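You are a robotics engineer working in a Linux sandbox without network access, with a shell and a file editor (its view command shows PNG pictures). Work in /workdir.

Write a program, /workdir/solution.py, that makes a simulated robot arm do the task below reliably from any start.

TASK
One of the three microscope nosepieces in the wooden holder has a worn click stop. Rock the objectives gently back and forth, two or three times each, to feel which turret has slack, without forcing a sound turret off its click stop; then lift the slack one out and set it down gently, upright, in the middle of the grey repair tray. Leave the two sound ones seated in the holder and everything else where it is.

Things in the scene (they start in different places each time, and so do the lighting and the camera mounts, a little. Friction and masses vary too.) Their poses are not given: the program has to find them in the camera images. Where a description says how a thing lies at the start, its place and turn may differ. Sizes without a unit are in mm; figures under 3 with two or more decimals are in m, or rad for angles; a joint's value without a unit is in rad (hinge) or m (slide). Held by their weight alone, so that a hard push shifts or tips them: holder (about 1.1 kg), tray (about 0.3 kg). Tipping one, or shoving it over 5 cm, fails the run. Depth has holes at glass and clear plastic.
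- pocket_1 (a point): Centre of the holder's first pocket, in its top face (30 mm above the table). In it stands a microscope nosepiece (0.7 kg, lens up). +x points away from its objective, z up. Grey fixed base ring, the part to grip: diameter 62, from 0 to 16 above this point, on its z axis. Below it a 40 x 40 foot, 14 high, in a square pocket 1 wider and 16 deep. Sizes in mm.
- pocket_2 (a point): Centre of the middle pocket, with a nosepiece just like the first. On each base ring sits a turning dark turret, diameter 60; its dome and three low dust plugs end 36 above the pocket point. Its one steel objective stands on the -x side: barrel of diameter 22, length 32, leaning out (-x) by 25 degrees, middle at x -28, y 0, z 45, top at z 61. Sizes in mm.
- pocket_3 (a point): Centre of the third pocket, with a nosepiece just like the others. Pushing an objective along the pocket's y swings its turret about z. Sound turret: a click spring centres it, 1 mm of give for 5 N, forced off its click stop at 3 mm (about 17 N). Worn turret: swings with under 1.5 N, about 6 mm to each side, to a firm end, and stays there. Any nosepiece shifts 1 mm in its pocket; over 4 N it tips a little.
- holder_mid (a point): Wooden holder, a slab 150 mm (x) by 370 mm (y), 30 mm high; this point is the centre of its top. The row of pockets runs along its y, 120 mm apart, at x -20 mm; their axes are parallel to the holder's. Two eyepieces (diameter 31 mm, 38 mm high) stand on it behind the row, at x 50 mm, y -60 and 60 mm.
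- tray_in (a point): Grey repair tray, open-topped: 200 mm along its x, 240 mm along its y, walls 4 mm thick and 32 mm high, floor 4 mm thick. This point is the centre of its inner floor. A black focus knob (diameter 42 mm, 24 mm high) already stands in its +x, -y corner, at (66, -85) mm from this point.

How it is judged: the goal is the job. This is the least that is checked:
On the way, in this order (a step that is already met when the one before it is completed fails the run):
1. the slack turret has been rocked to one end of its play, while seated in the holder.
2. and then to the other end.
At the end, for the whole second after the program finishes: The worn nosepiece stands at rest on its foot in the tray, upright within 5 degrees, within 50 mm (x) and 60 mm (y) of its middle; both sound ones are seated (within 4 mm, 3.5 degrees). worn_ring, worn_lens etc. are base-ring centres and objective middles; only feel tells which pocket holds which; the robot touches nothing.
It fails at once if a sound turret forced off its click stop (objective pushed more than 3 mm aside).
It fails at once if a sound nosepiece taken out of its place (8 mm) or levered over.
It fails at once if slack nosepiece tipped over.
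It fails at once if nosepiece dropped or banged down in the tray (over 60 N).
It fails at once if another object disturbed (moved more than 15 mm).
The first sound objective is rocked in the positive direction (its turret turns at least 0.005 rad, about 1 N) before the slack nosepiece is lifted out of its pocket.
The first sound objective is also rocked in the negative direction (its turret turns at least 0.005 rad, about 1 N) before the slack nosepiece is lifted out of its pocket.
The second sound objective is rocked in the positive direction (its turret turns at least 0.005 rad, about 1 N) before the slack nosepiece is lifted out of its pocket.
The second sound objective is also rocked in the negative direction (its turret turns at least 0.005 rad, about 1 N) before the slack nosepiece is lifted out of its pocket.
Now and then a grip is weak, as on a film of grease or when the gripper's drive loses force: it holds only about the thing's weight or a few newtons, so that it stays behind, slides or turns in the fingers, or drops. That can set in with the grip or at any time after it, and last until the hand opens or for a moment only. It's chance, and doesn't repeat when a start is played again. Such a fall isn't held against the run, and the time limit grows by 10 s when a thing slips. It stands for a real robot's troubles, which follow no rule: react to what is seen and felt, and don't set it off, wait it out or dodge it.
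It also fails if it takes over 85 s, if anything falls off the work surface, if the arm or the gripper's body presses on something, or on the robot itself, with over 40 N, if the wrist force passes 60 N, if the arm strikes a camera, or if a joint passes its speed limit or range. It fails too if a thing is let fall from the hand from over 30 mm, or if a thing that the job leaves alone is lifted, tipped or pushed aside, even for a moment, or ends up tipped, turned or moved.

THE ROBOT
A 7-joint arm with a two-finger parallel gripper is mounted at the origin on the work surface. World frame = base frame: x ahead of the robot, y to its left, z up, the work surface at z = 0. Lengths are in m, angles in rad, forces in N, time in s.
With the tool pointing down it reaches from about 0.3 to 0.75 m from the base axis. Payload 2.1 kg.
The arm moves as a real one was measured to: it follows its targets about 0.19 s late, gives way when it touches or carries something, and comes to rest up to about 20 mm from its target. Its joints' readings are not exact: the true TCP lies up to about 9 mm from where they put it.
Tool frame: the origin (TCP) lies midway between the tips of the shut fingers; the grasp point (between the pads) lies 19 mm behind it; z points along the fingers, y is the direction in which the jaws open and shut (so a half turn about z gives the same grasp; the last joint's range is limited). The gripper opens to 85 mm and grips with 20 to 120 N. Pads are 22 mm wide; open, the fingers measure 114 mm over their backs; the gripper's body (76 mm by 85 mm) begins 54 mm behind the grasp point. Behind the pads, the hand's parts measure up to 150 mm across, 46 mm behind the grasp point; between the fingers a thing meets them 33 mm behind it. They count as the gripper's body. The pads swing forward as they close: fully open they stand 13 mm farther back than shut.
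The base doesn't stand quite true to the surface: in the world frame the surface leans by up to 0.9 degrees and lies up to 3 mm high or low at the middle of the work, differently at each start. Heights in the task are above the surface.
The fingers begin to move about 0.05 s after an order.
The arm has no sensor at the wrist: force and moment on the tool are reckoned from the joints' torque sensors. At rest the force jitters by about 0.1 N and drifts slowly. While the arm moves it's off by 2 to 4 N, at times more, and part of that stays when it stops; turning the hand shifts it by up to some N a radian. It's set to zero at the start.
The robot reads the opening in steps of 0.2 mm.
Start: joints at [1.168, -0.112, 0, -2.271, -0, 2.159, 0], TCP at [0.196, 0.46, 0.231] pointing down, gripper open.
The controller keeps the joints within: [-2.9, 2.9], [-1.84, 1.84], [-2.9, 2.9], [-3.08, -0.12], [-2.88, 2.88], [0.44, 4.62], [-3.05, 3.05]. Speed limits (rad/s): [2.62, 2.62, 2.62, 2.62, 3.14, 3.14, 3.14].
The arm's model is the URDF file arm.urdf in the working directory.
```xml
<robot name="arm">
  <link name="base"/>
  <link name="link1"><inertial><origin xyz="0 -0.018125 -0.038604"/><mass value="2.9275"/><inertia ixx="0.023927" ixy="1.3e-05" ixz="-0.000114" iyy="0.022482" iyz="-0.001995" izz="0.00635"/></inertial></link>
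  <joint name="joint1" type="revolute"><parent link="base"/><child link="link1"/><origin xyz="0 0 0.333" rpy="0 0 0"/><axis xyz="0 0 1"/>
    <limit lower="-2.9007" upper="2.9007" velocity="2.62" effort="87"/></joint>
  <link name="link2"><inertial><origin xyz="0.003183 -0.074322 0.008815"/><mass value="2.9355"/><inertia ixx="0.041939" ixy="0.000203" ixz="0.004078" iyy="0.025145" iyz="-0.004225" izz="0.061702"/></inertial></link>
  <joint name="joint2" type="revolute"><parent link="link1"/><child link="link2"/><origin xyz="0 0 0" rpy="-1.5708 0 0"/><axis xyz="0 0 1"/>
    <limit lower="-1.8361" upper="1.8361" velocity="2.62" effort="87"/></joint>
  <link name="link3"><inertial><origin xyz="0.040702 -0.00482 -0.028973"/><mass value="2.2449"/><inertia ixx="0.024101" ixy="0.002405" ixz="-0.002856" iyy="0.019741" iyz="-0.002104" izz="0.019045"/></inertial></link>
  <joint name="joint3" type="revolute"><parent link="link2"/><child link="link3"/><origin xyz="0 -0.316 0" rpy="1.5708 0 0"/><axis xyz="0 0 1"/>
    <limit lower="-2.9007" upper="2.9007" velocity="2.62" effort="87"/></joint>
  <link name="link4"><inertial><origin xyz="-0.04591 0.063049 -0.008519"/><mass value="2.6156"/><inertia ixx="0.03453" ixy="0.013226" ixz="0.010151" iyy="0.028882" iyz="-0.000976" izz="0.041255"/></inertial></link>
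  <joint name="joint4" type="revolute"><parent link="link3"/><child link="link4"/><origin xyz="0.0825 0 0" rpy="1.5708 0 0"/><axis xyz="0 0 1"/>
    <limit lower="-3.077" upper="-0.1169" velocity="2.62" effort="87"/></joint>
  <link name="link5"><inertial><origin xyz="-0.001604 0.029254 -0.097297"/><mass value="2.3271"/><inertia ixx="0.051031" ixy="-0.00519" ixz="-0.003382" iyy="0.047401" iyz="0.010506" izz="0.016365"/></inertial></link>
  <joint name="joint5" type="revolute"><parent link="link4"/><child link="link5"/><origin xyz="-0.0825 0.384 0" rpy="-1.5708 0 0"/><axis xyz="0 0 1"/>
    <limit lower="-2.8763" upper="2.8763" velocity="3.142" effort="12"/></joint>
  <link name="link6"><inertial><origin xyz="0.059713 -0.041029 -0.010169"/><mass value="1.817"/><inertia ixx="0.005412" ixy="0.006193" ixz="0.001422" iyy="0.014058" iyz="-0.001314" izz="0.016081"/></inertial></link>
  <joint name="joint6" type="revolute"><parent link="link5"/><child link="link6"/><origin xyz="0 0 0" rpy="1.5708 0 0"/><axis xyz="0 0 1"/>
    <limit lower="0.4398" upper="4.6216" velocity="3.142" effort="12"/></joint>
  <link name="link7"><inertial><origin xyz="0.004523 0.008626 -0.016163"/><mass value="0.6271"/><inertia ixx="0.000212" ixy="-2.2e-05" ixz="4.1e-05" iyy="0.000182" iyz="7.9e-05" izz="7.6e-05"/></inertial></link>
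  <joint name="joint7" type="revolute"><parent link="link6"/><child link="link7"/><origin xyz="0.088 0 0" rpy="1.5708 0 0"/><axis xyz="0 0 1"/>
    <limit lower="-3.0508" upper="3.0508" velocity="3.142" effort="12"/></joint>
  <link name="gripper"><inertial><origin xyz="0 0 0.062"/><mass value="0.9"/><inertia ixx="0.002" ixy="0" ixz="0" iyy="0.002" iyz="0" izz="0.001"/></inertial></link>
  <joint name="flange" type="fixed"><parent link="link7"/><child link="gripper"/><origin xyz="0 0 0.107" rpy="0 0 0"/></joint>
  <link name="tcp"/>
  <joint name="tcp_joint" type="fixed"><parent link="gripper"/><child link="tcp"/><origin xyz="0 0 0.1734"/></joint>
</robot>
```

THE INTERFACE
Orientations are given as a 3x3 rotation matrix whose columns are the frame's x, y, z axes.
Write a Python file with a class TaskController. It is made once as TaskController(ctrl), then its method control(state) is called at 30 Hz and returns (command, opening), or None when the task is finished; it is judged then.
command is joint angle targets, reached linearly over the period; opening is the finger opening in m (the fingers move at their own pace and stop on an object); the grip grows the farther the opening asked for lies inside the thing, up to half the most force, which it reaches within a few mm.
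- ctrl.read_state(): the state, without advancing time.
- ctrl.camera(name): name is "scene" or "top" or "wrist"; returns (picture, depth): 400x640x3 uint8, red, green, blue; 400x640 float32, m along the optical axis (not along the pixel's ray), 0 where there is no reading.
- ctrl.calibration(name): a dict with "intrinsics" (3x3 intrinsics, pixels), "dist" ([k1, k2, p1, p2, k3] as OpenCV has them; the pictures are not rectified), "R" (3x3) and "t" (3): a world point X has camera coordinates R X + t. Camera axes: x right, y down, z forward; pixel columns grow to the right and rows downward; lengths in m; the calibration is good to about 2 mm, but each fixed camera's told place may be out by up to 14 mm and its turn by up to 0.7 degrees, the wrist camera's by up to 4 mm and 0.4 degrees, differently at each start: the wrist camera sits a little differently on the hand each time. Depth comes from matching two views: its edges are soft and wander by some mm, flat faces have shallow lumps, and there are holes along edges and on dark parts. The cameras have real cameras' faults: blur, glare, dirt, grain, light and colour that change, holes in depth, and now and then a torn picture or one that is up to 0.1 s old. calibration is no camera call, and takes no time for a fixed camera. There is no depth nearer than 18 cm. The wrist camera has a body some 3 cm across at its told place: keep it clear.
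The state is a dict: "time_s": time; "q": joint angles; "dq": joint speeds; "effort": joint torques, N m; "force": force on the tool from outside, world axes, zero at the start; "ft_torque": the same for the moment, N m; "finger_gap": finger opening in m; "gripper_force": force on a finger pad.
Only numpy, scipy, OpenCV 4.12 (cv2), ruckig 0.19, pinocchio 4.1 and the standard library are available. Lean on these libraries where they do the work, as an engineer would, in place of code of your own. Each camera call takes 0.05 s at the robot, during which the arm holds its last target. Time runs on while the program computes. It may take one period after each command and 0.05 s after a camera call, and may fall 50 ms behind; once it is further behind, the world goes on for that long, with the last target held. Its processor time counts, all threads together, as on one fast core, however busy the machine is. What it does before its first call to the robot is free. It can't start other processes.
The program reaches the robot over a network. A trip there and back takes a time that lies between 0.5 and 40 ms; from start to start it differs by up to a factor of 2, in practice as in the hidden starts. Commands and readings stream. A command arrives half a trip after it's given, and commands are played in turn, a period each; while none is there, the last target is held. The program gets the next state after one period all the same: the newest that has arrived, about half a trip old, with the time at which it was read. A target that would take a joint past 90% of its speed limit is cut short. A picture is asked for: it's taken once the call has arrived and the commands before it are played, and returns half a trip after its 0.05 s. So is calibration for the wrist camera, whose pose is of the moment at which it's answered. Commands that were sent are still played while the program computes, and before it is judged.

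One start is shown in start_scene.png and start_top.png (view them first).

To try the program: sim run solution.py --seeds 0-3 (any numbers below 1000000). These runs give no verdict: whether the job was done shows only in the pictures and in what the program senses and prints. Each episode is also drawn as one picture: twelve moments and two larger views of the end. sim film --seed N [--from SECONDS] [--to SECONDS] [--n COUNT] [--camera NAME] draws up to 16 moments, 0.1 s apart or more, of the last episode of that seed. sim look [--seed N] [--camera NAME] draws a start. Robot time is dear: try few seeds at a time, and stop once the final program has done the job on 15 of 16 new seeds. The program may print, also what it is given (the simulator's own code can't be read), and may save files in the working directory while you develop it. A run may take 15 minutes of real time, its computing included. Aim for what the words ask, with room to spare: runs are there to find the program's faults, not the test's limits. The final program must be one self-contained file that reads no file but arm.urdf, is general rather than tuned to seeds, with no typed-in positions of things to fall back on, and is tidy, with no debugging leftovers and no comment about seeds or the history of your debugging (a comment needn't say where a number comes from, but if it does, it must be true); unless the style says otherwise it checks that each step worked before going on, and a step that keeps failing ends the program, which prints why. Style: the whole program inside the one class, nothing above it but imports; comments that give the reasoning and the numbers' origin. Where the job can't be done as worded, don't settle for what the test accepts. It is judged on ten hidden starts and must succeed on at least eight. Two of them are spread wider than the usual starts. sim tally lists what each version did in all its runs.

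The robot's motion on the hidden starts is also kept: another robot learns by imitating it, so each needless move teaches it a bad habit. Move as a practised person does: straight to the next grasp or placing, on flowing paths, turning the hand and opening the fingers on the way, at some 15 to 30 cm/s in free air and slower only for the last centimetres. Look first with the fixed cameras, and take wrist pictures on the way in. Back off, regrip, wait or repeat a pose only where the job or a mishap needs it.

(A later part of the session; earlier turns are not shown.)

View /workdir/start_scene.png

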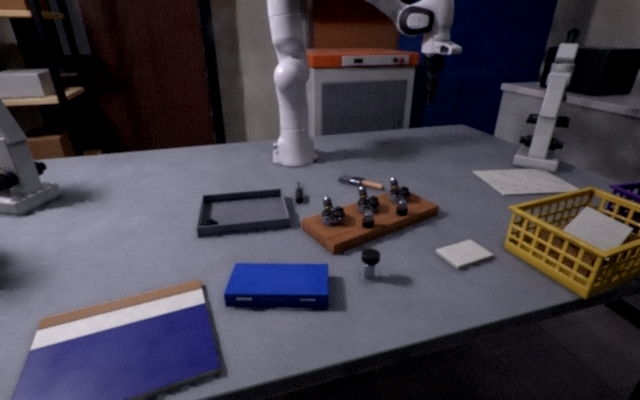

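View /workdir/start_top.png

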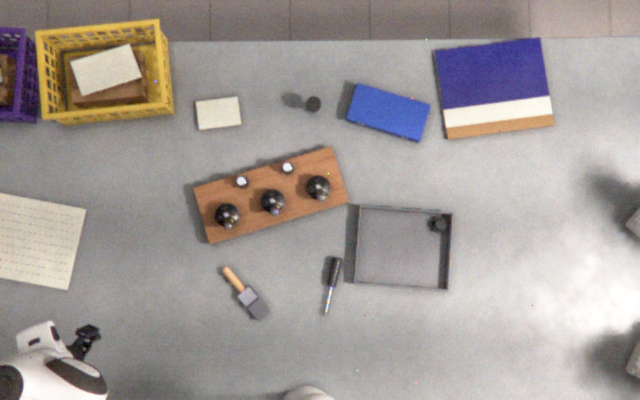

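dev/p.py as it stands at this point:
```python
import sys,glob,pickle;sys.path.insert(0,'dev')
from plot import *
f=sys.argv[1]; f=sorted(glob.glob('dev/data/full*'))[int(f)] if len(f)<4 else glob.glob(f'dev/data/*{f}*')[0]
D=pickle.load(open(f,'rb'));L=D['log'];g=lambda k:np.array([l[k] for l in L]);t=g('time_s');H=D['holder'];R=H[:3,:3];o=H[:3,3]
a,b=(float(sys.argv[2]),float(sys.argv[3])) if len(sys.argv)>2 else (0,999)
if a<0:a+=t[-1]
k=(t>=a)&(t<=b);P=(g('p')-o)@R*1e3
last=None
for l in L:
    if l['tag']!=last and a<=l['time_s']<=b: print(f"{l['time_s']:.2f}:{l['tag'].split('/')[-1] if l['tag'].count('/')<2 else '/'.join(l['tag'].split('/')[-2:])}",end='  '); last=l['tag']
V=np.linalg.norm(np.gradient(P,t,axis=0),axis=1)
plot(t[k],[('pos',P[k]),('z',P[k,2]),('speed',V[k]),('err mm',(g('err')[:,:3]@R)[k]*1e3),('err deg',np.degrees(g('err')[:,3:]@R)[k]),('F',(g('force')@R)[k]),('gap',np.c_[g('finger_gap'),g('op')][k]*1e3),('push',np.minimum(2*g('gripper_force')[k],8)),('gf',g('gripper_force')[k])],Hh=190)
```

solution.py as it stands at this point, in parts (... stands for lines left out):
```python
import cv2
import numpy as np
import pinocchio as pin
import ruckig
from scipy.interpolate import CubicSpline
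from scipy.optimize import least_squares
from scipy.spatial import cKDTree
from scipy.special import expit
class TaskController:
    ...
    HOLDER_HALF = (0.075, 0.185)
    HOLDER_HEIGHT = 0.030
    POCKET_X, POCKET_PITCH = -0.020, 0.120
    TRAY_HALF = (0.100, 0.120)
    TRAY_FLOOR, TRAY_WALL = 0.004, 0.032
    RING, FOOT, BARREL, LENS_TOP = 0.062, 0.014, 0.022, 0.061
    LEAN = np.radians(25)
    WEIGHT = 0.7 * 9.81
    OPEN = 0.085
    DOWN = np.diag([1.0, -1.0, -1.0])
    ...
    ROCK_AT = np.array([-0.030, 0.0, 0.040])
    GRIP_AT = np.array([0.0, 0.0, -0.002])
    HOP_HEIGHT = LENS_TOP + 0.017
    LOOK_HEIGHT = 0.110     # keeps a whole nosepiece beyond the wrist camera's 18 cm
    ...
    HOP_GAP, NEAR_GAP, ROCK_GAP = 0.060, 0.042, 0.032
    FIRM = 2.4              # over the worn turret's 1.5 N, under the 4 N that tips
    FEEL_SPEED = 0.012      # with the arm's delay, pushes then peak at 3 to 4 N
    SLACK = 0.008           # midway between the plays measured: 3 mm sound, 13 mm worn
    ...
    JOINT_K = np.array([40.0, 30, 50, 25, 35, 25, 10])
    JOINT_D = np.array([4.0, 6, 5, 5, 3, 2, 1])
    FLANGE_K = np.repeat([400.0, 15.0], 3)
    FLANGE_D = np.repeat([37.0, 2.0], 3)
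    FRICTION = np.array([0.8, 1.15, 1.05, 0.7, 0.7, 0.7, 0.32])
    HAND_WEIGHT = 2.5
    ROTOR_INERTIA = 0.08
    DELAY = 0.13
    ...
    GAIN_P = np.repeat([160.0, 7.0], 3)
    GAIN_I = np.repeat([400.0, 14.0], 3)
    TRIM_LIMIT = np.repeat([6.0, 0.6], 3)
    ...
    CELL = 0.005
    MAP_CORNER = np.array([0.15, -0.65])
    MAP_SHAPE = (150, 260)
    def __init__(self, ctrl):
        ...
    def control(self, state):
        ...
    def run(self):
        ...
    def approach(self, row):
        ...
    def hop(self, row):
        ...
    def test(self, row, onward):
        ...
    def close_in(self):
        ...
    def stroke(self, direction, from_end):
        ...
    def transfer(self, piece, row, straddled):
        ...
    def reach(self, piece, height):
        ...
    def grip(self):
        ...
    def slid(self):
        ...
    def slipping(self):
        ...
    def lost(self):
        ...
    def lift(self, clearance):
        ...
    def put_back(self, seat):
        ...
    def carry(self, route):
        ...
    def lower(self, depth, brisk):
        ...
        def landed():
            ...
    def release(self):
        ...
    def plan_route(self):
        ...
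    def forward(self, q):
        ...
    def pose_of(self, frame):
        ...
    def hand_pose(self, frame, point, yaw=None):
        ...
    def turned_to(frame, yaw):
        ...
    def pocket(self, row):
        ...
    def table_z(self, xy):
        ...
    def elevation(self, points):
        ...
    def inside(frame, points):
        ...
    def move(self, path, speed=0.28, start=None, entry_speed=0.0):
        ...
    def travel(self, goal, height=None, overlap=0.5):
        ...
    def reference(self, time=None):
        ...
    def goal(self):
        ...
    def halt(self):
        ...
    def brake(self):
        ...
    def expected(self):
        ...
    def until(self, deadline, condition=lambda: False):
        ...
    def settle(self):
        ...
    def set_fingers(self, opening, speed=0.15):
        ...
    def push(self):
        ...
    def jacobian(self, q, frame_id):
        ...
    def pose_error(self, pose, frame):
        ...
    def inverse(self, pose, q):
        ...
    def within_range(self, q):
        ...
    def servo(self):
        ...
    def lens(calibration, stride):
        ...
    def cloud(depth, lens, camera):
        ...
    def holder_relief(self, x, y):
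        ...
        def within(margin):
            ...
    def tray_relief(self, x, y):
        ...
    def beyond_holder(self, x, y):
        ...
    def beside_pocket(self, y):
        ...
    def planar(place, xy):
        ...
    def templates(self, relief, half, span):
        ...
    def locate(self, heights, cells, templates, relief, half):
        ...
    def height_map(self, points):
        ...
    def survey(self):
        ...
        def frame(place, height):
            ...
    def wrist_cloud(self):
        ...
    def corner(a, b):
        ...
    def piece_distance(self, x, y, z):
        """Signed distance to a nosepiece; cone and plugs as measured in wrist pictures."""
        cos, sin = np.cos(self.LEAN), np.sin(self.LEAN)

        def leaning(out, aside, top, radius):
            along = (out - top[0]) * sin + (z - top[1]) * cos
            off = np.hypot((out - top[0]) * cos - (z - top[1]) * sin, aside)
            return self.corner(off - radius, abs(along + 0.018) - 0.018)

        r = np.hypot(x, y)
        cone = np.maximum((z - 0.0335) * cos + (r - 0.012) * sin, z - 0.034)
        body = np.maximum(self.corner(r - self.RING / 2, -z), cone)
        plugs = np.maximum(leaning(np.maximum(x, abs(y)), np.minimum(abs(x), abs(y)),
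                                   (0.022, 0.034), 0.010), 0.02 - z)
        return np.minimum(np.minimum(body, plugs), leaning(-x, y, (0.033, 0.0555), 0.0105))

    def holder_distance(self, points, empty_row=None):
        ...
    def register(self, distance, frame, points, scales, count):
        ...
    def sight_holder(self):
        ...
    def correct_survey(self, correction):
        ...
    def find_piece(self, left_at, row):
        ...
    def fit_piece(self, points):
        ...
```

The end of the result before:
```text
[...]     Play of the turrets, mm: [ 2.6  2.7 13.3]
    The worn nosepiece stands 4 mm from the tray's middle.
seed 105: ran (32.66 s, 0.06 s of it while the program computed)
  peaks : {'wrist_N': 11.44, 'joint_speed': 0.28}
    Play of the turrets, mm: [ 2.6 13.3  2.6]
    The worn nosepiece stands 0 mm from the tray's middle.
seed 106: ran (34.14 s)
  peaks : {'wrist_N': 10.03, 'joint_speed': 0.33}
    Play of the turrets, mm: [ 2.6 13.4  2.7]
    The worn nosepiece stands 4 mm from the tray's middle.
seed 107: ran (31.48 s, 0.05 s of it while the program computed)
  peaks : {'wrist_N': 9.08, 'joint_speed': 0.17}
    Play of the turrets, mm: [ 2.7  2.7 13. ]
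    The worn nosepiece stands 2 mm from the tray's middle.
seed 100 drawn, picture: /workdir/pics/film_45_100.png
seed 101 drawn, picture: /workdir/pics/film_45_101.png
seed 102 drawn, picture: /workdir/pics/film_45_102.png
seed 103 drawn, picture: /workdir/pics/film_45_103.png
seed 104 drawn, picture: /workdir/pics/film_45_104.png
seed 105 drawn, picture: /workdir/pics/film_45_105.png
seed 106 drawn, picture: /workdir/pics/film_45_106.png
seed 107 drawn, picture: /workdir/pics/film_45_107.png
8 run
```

```bash
cd /workdir; sim run solution.py --seeds 108-115 | sed 's/(forces smoothed.*limit)//' | grep -v '^  printed\|drawn'
cat > dev/t10.py <<'E'
import sys,glob,pickle;sys.path[:0]=['dev','.']
import numpy as np,pinocchio as pin
from solution import TaskController as T
c=T(None)
a=np.linspace(0,6.28,24); ring=np.vstack([np.c_[.031*np.cos(a),.031*np.sin(a),np.full(24,z)] for z in(0,.02)]+[np.c_[.028*np.cos(a),.028*np.sin(a),np.full(24,-.014)]])
def fingers(g):
    back=.0569-np.sqrt(.05715**2-(.0374-(.085-g)/2)**2)
    return np.array([[x,s*(g/2+y),back] for x in(-.011,0,.011) for s in(-1,1) for y in(0,.007,.014)])
for f in sorted(glob.glob('dev/data/full*'))[7:]:
    D=pickle.load(open(f,'rb'));L=D['log'];H=pin.SE3(D['holder']);P=c.inside(H,np.array([l['p'] for l in L]))
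    g=[i for i,l in enumerate(L) if l['tag'].endswith('grip')][0];row=np.round(P[g,1]/.12)*.12
    car=[i for i,l in enumerate(L) if l['tag'].endswith('carry') and np.hypot(*(P[i,:2]-P[g,:2]))>.01]
    cc=min(c.holder_distance(np.vstack([ring+[0,0,.002],fingers(.06)])+P[i],row).min() for i in car)
    hop=[i for i,l in enumerate(L[:g]) if ('hop' in l['tag'] or 'approach' in l['tag'] or 'reach' in l['tag']) and 'stroke' not in L[i-12]['tag'] and P[i,2]>.01]
    hc=min(c.holder_distance(fingers(L[i]['finger_gap'])+P[i]).min() for i in hop)
    print(f[-10:],'carry clearance',round(cc*1e3),'finger clearance',round(hc*1e3),'carry z',round(P[car,2].max()*1e3),'held gap',round(L[car[0]]['finger_gap']*1e3,1), 'min q4',min(l['q'][3] for l in L).round(2))
E
python3 dev/t10.py
python3 -c "
import cv2,numpy as np,glob
I=[cv2.resize(cv2.imread(glob.glob(f'pics/film_*_{s}.png')[0])[675:],None,fx=.7,fy=.7,interpolation=3) for s in range(100,116)]
for n,k in(('m',0),('m2',8)): cv2.imwrite(n+'.png',np.vstack([np.hstack(I[i:i+2]) for i in range(k,k+8,2)]))"
```

View /workdir/m.png

View /workdir/m2.png

```text
seed 108: ran (30.88 s, 0.12 s of it while the program computed)
  peaks : {'wrist_N': 10.23, 'joint_speed': 0.19}
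    Play of the turrets, mm: [ 2.5  2.5 12.9]
    The worn nosepiece stands 2 mm from the tray's middle.
seed 109: ran (32.96 s, 0.07 s of it while the program computed)
  peaks : {'wrist_N': 9.02, 'joint_speed': 0.29}
    Play of the turrets, mm: [ 2.8  2.9 13.3]
    The worn nosepiece stands 2 mm from the tray's middle.
seed 110: ran (33.39 s, 0.14 s of it while the program computed)
  peaks : {'wrist_N': 8.27, 'joint_speed': 0.29}
    Play of the turrets, mm: [ 2.8  2.8 13.6]
    The worn nosepiece stands 3 mm from the tray's middle.
seed 111: ran (31.12 s, 0.09 s of it while the program computed)
  peaks : {'wrist_N': 11.45, 'joint_speed': 0.2}
    Play of the turrets, mm: [ 2.6  2.7 13.2]
    The worn nosepiece stands 3 mm from the tray's middle.
seed 112: ran (31.52 s, 0.08 s of it while the program computed)
  peaks : {'wrist_N': 10.87, 'joint_speed': 0.2}
    Play of the turrets, mm: [ 2.5  2.5 13.4]
    The worn nosepiece stands 0 mm from the tray's middle.
seed 113: ran (32.18 s, 0.07 s of it while the program computed)
  peaks : {'wrist_N': 9.95, 'joint_speed': 0.27}
    Play of the turrets, mm: [ 2.5 13.5  2.6]
    The worn nosepiece stands 2 mm from the tray's middle.
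seed 114: ran (32.92 s, 0.09 s of it while the program computed)
  peaks : {'wrist_N': 9.01, 'joint_speed': 0.3}
    Play of the turrets, mm: [ 2.6  2.6 12.7]
    The worn nosepiece stands 3 mm from the tray's middle.
seed 115: ran (33.6 s, 0.08 s of it while the program computed)
  peaks : {'wrist_N': 14.83, 'joint_speed': 0.31}
    Play of the turrets, mm: [12.6  2.4  2.5]
    The worn nosepiece stands 3 mm from the tray's middle.
8 run
168788.pkl carry clearance 21 finger clearance 7 carry z 35 held gap 59.0 min q4 -2.33
173651.pkl carry clearance 22 finger clearance 5 carry z 35 held gap 59.4 min q4 -2.46
443625.pkl carry clearance 33 finger clearance 7 carry z 94 held gap 59.6 min q4 -2.79
595291.pkl carry clearance 20 finger clearance 1 carry z 35 held gap 59.4 min q4 -2.63
849165.pkl carry clearance 1 finger clearance 3 carry z 40 held gap 59.2 min q4 -2.64
808356.pkl carry clearance 2 finger clearance 4 carry z 41 held gap 62.8 min q4 -2.88
488114.pkl carry clearance 1 finger clearance 5 carry z 40 held gap 59.2 min q4 -2.75
903862.pkl carry clearance 1 finger clearance 2 carry z 41 held gap 59.6 min q4 -2.36
101182.pkl carry clearance 1 finger clearance 5 carry z 36 held gap 59.6 min q4 -2.68
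747628.pkl carry clearance 1 finger clearance 5 carry z 36 held gap 59.2 min q4 -2.5
358445.pkl carry clearance 1 finger clearance 3 carry z 35 held gap 59.4 min q4 -2.6
593368.pkl carry clearance 1 finger clearance 3 carry z 35 held gap 58.8 min q4 -2.71
380055.pkl carry clearance 21 finger clearance 9 carry z 35 held gap 59.4 min q4 -2.53
503808.pkl carry clearance 21 finger clearance 8 carry z 35 held gap 59.4 min q4 -2.44
688651.pkl carry clearance 1 finger clearance 6 carry z 35 held gap 59.6 min q4 -2.48
964671.pkl carry clearance 1 finger clearance 3 carry z 35 held gap 59.6 min q4 -2.68
670820.pkl carry clearance 5 finger clearance 4 carry z 41 held gap 59.6 min q4 -2.44
845401.pkl carry clearance 1 finger clearance 3 carry z 42 held gap 59.4 min q4 -2.53
926730.pkl carry clearance 22 finger clearance 8 carry z 35 held gap 59.2 min q4 -2.7
```

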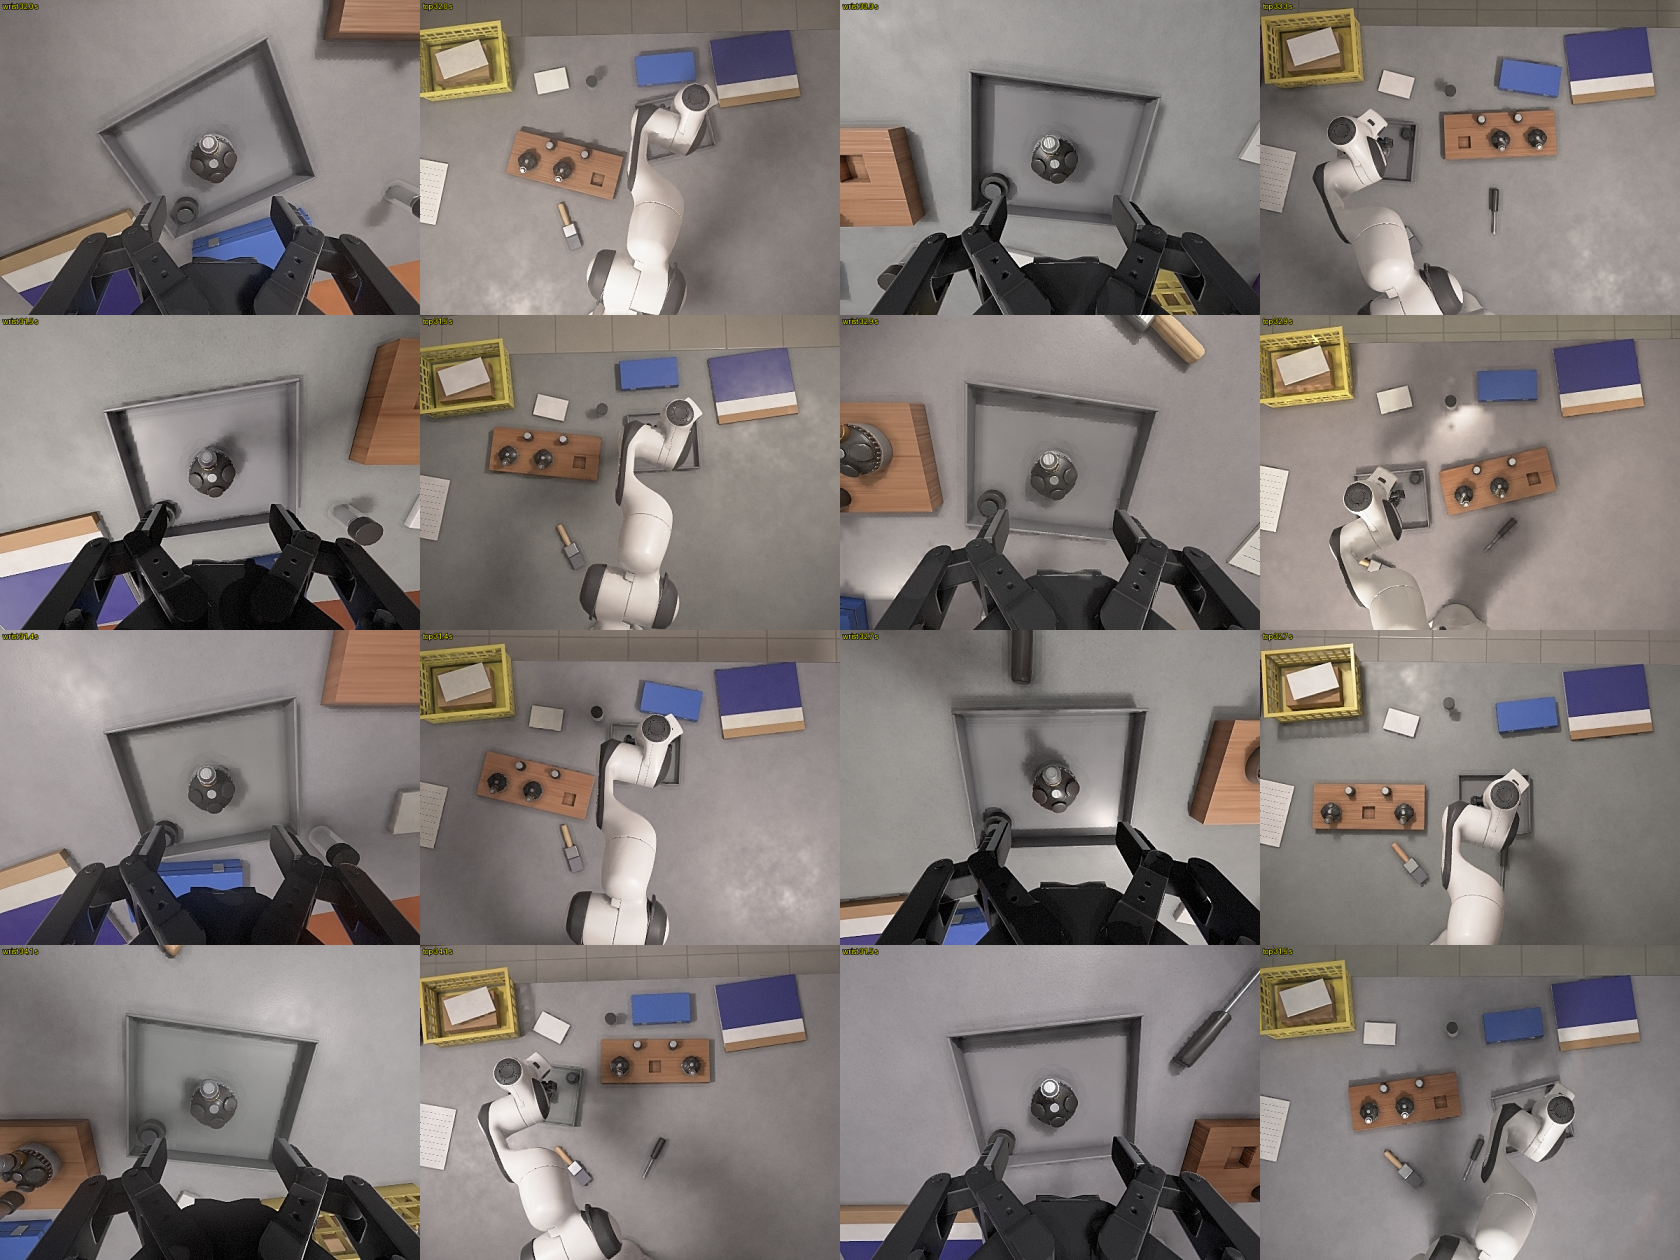

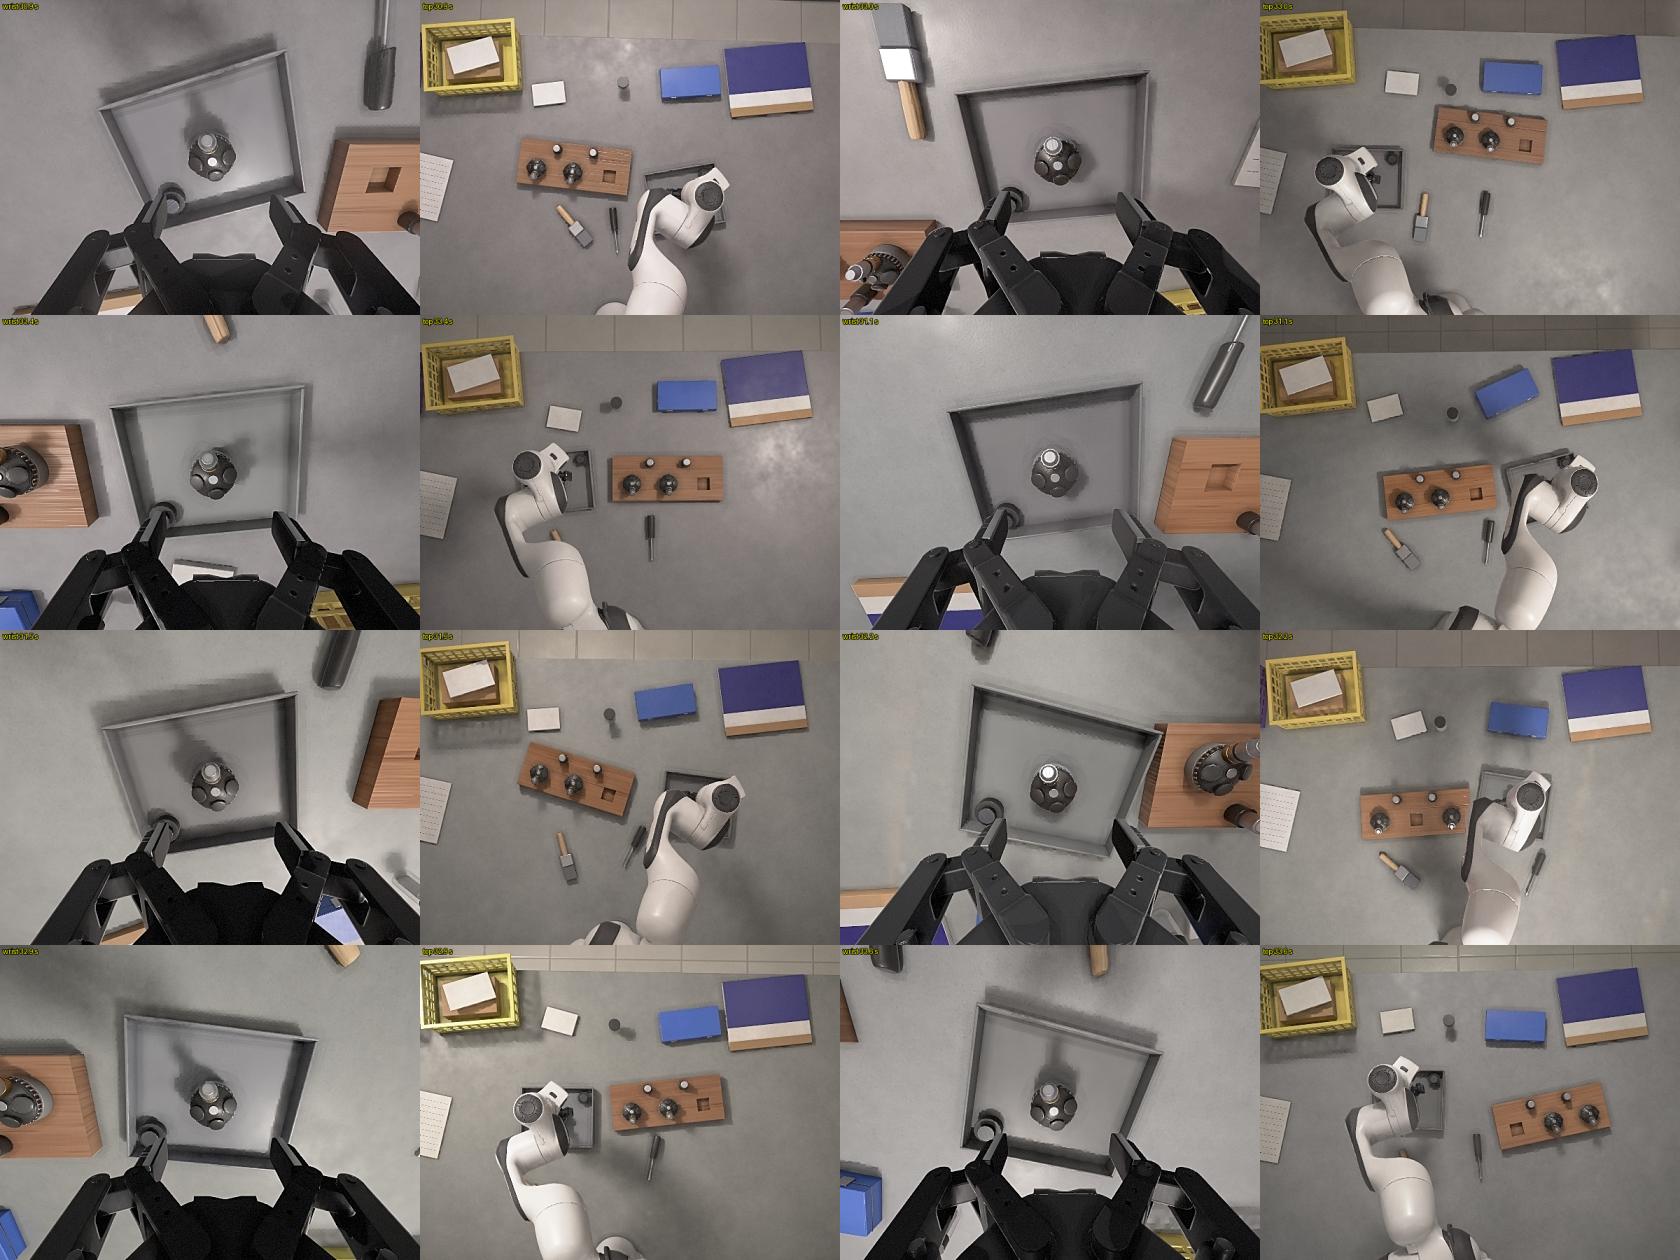

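```bash
cd /workdir; sed 's/np.minimum(abs(x), abs(y)),/np.where(x > abs(y), y, x),/' solution.py > dev/fixed.py; diff solution.py dev/fixed.py
sed -i 's/from solution import/from fixed import/' dev/t10.py; cat >> dev/t10.py <<'E'
    d=[c.holder_distance(fingers(L[i]['finger_gap'])+P[i]).min() for i in hop]; i=hop[int(np.argmin(d))]; print('      at',round(L[i]['time_s'],2),L[i]['tag'],(P[i]*1e3).round(),round(L[i]['finger_gap']*1e3))
    from solution import TaskController as S
    o=S.__new__(S); Q=D['clouds'][1][1].astype(float); H0=pin.SE3(D['clouds'][1][2]); x,y,_=c.inside(H0,Q).T; Q=Q[c.beyond_holder(x,y)<.03]
    print('      fit difference mm',round(1e3*np.linalg.norm(o.register(o.holder_distance,H0,Q,(.01,.002),1000)[0].translation-c.register(c.holder_distance,H0,Q,(.01,.002),1000)[0].translation),2))
E
python3 dev/t10.py
```

```text
750c750
<         plugs = np.maximum(leaning(np.maximum(x, abs(y)), np.minimum(abs(x), abs(y)),
---
>         plugs = np.maximum(leaning(np.maximum(x, abs(y)), np.where(x > abs(y), y, x),
168788.pkl carry clearance 21 finger clearance 7 carry z 35 held gap 59.0 min q4 -2.33
      at 8.66 hop/settle [-51. 133.  54.] 60
      fit difference mm 0.0
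173651.pkl carry clearance 22 finger clearance 5 carry z 35 held gap 59.4 min q4 -2.46
      at 8.03 hop/settle [-50. 136.  54.] 60
      fit difference mm 0.0
443625.pkl carry clearance 33 finger clearance 7 carry z 94 held gap 59.6 min q4 -2.79
      at 8.68 hop/settle [-50. 134.  53.] 60
      fit difference mm 0.0
595291.pkl carry clearance 20 finger clearance 1 carry z 35 held gap 59.4 min q4 -2.63
      at 12.11 hop/settle [-50. 141.  53.] 60
      fit difference mm 0.0
849165.pkl carry clearance 21 finger clearance 3 carry z 40 held gap 59.2 min q4 -2.64
      at 18.92 hop/settle [-49. -18.  54.] 60
      fit difference mm 0.0
808356.pkl carry clearance 7 finger clearance 4 carry z 41 held gap 62.8 min q4 -2.88
      at 17.82 hop/settle [-49. -18.  54.] 60
      fit difference mm 0.0
488114.pkl carry clearance 12 finger clearance 5 carry z 40 held gap 59.2 min q4 -2.75
      at 8.82 hop/settle [-50. 135.  53.] 60
      fit difference mm 0.0
903862.pkl carry clearance 7 finger clearance 2 carry z 41 held gap 59.6 min q4 -2.36
      at 11.29 hop/settle [-50. 141.  54.] 60
      fit difference mm 0.0
101182.pkl carry clearance 21 finger clearance 5 carry z 36 held gap 59.6 min q4 -2.68
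      at 18.07 hop [-48. -17.  55.] 60
      fit difference mm 0.0
747628.pkl carry clearance 21 finger clearance 5 carry z 36 held gap 59.2 min q4 -2.5
      at 18.27 hop [-48. -17.  55.] 60
      fit difference mm 0.0
358445.pkl carry clearance 20 finger clearance 3 carry z 35 held gap 59.4 min q4 -2.6
      at 18.2 hop [-49. -18.  54.] 60
      fit difference mm 0.0
593368.pkl carry clearance 20 finger clearance 3 carry z 35 held gap 58.8 min q4 -2.71
      at 11.54 hop [-48. 102.  54.] 60
      fit difference mm 0.0
380055.pkl carry clearance 21 finger clearance 9 carry z 35 held gap 59.4 min q4 -2.53
      at 8.92 hop/settle [-50.   2.  42.] 42
      fit difference mm 0.0
503808.pkl carry clearance 21 finger clearance 8 carry z 35 held gap 59.4 min q4 -2.44
      at 9.67 hop/settle [-49.   3.  43.] 42
      fit difference mm 0.0
688651.pkl carry clearance 20 finger clearance 6 carry z 35 held gap 59.6 min q4 -2.48
      at 10.32 hop/settle [-48.   5.  43.] 42
      fit difference mm 0.01
964671.pkl carry clearance 20 finger clearance 3 carry z 35 held gap 59.6 min q4 -2.68
      at 17.95 hop [-48. -19.  54.] 60
      fit difference mm 0.0
670820.pkl carry clearance 21 finger clearance 4 carry z 41 held gap 59.6 min q4 -2.44
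      at 17.16 hop [-48. -17.  55.] 60
      fit difference mm 0.0
845401.pkl carry clearance 21 finger clearance 3 carry z 42 held gap 59.4 min q4 -2.53
      at 18.19 hop [-48. -19.  55.] 60
      fit difference mm 0.0
926730.pkl carry clearance 22 finger clearance 8 carry z 35 held gap 59.2 min q4 -2.7
      at 11.62 hop [-49. 107.  55.] 60
      fit difference mm 0.0
```

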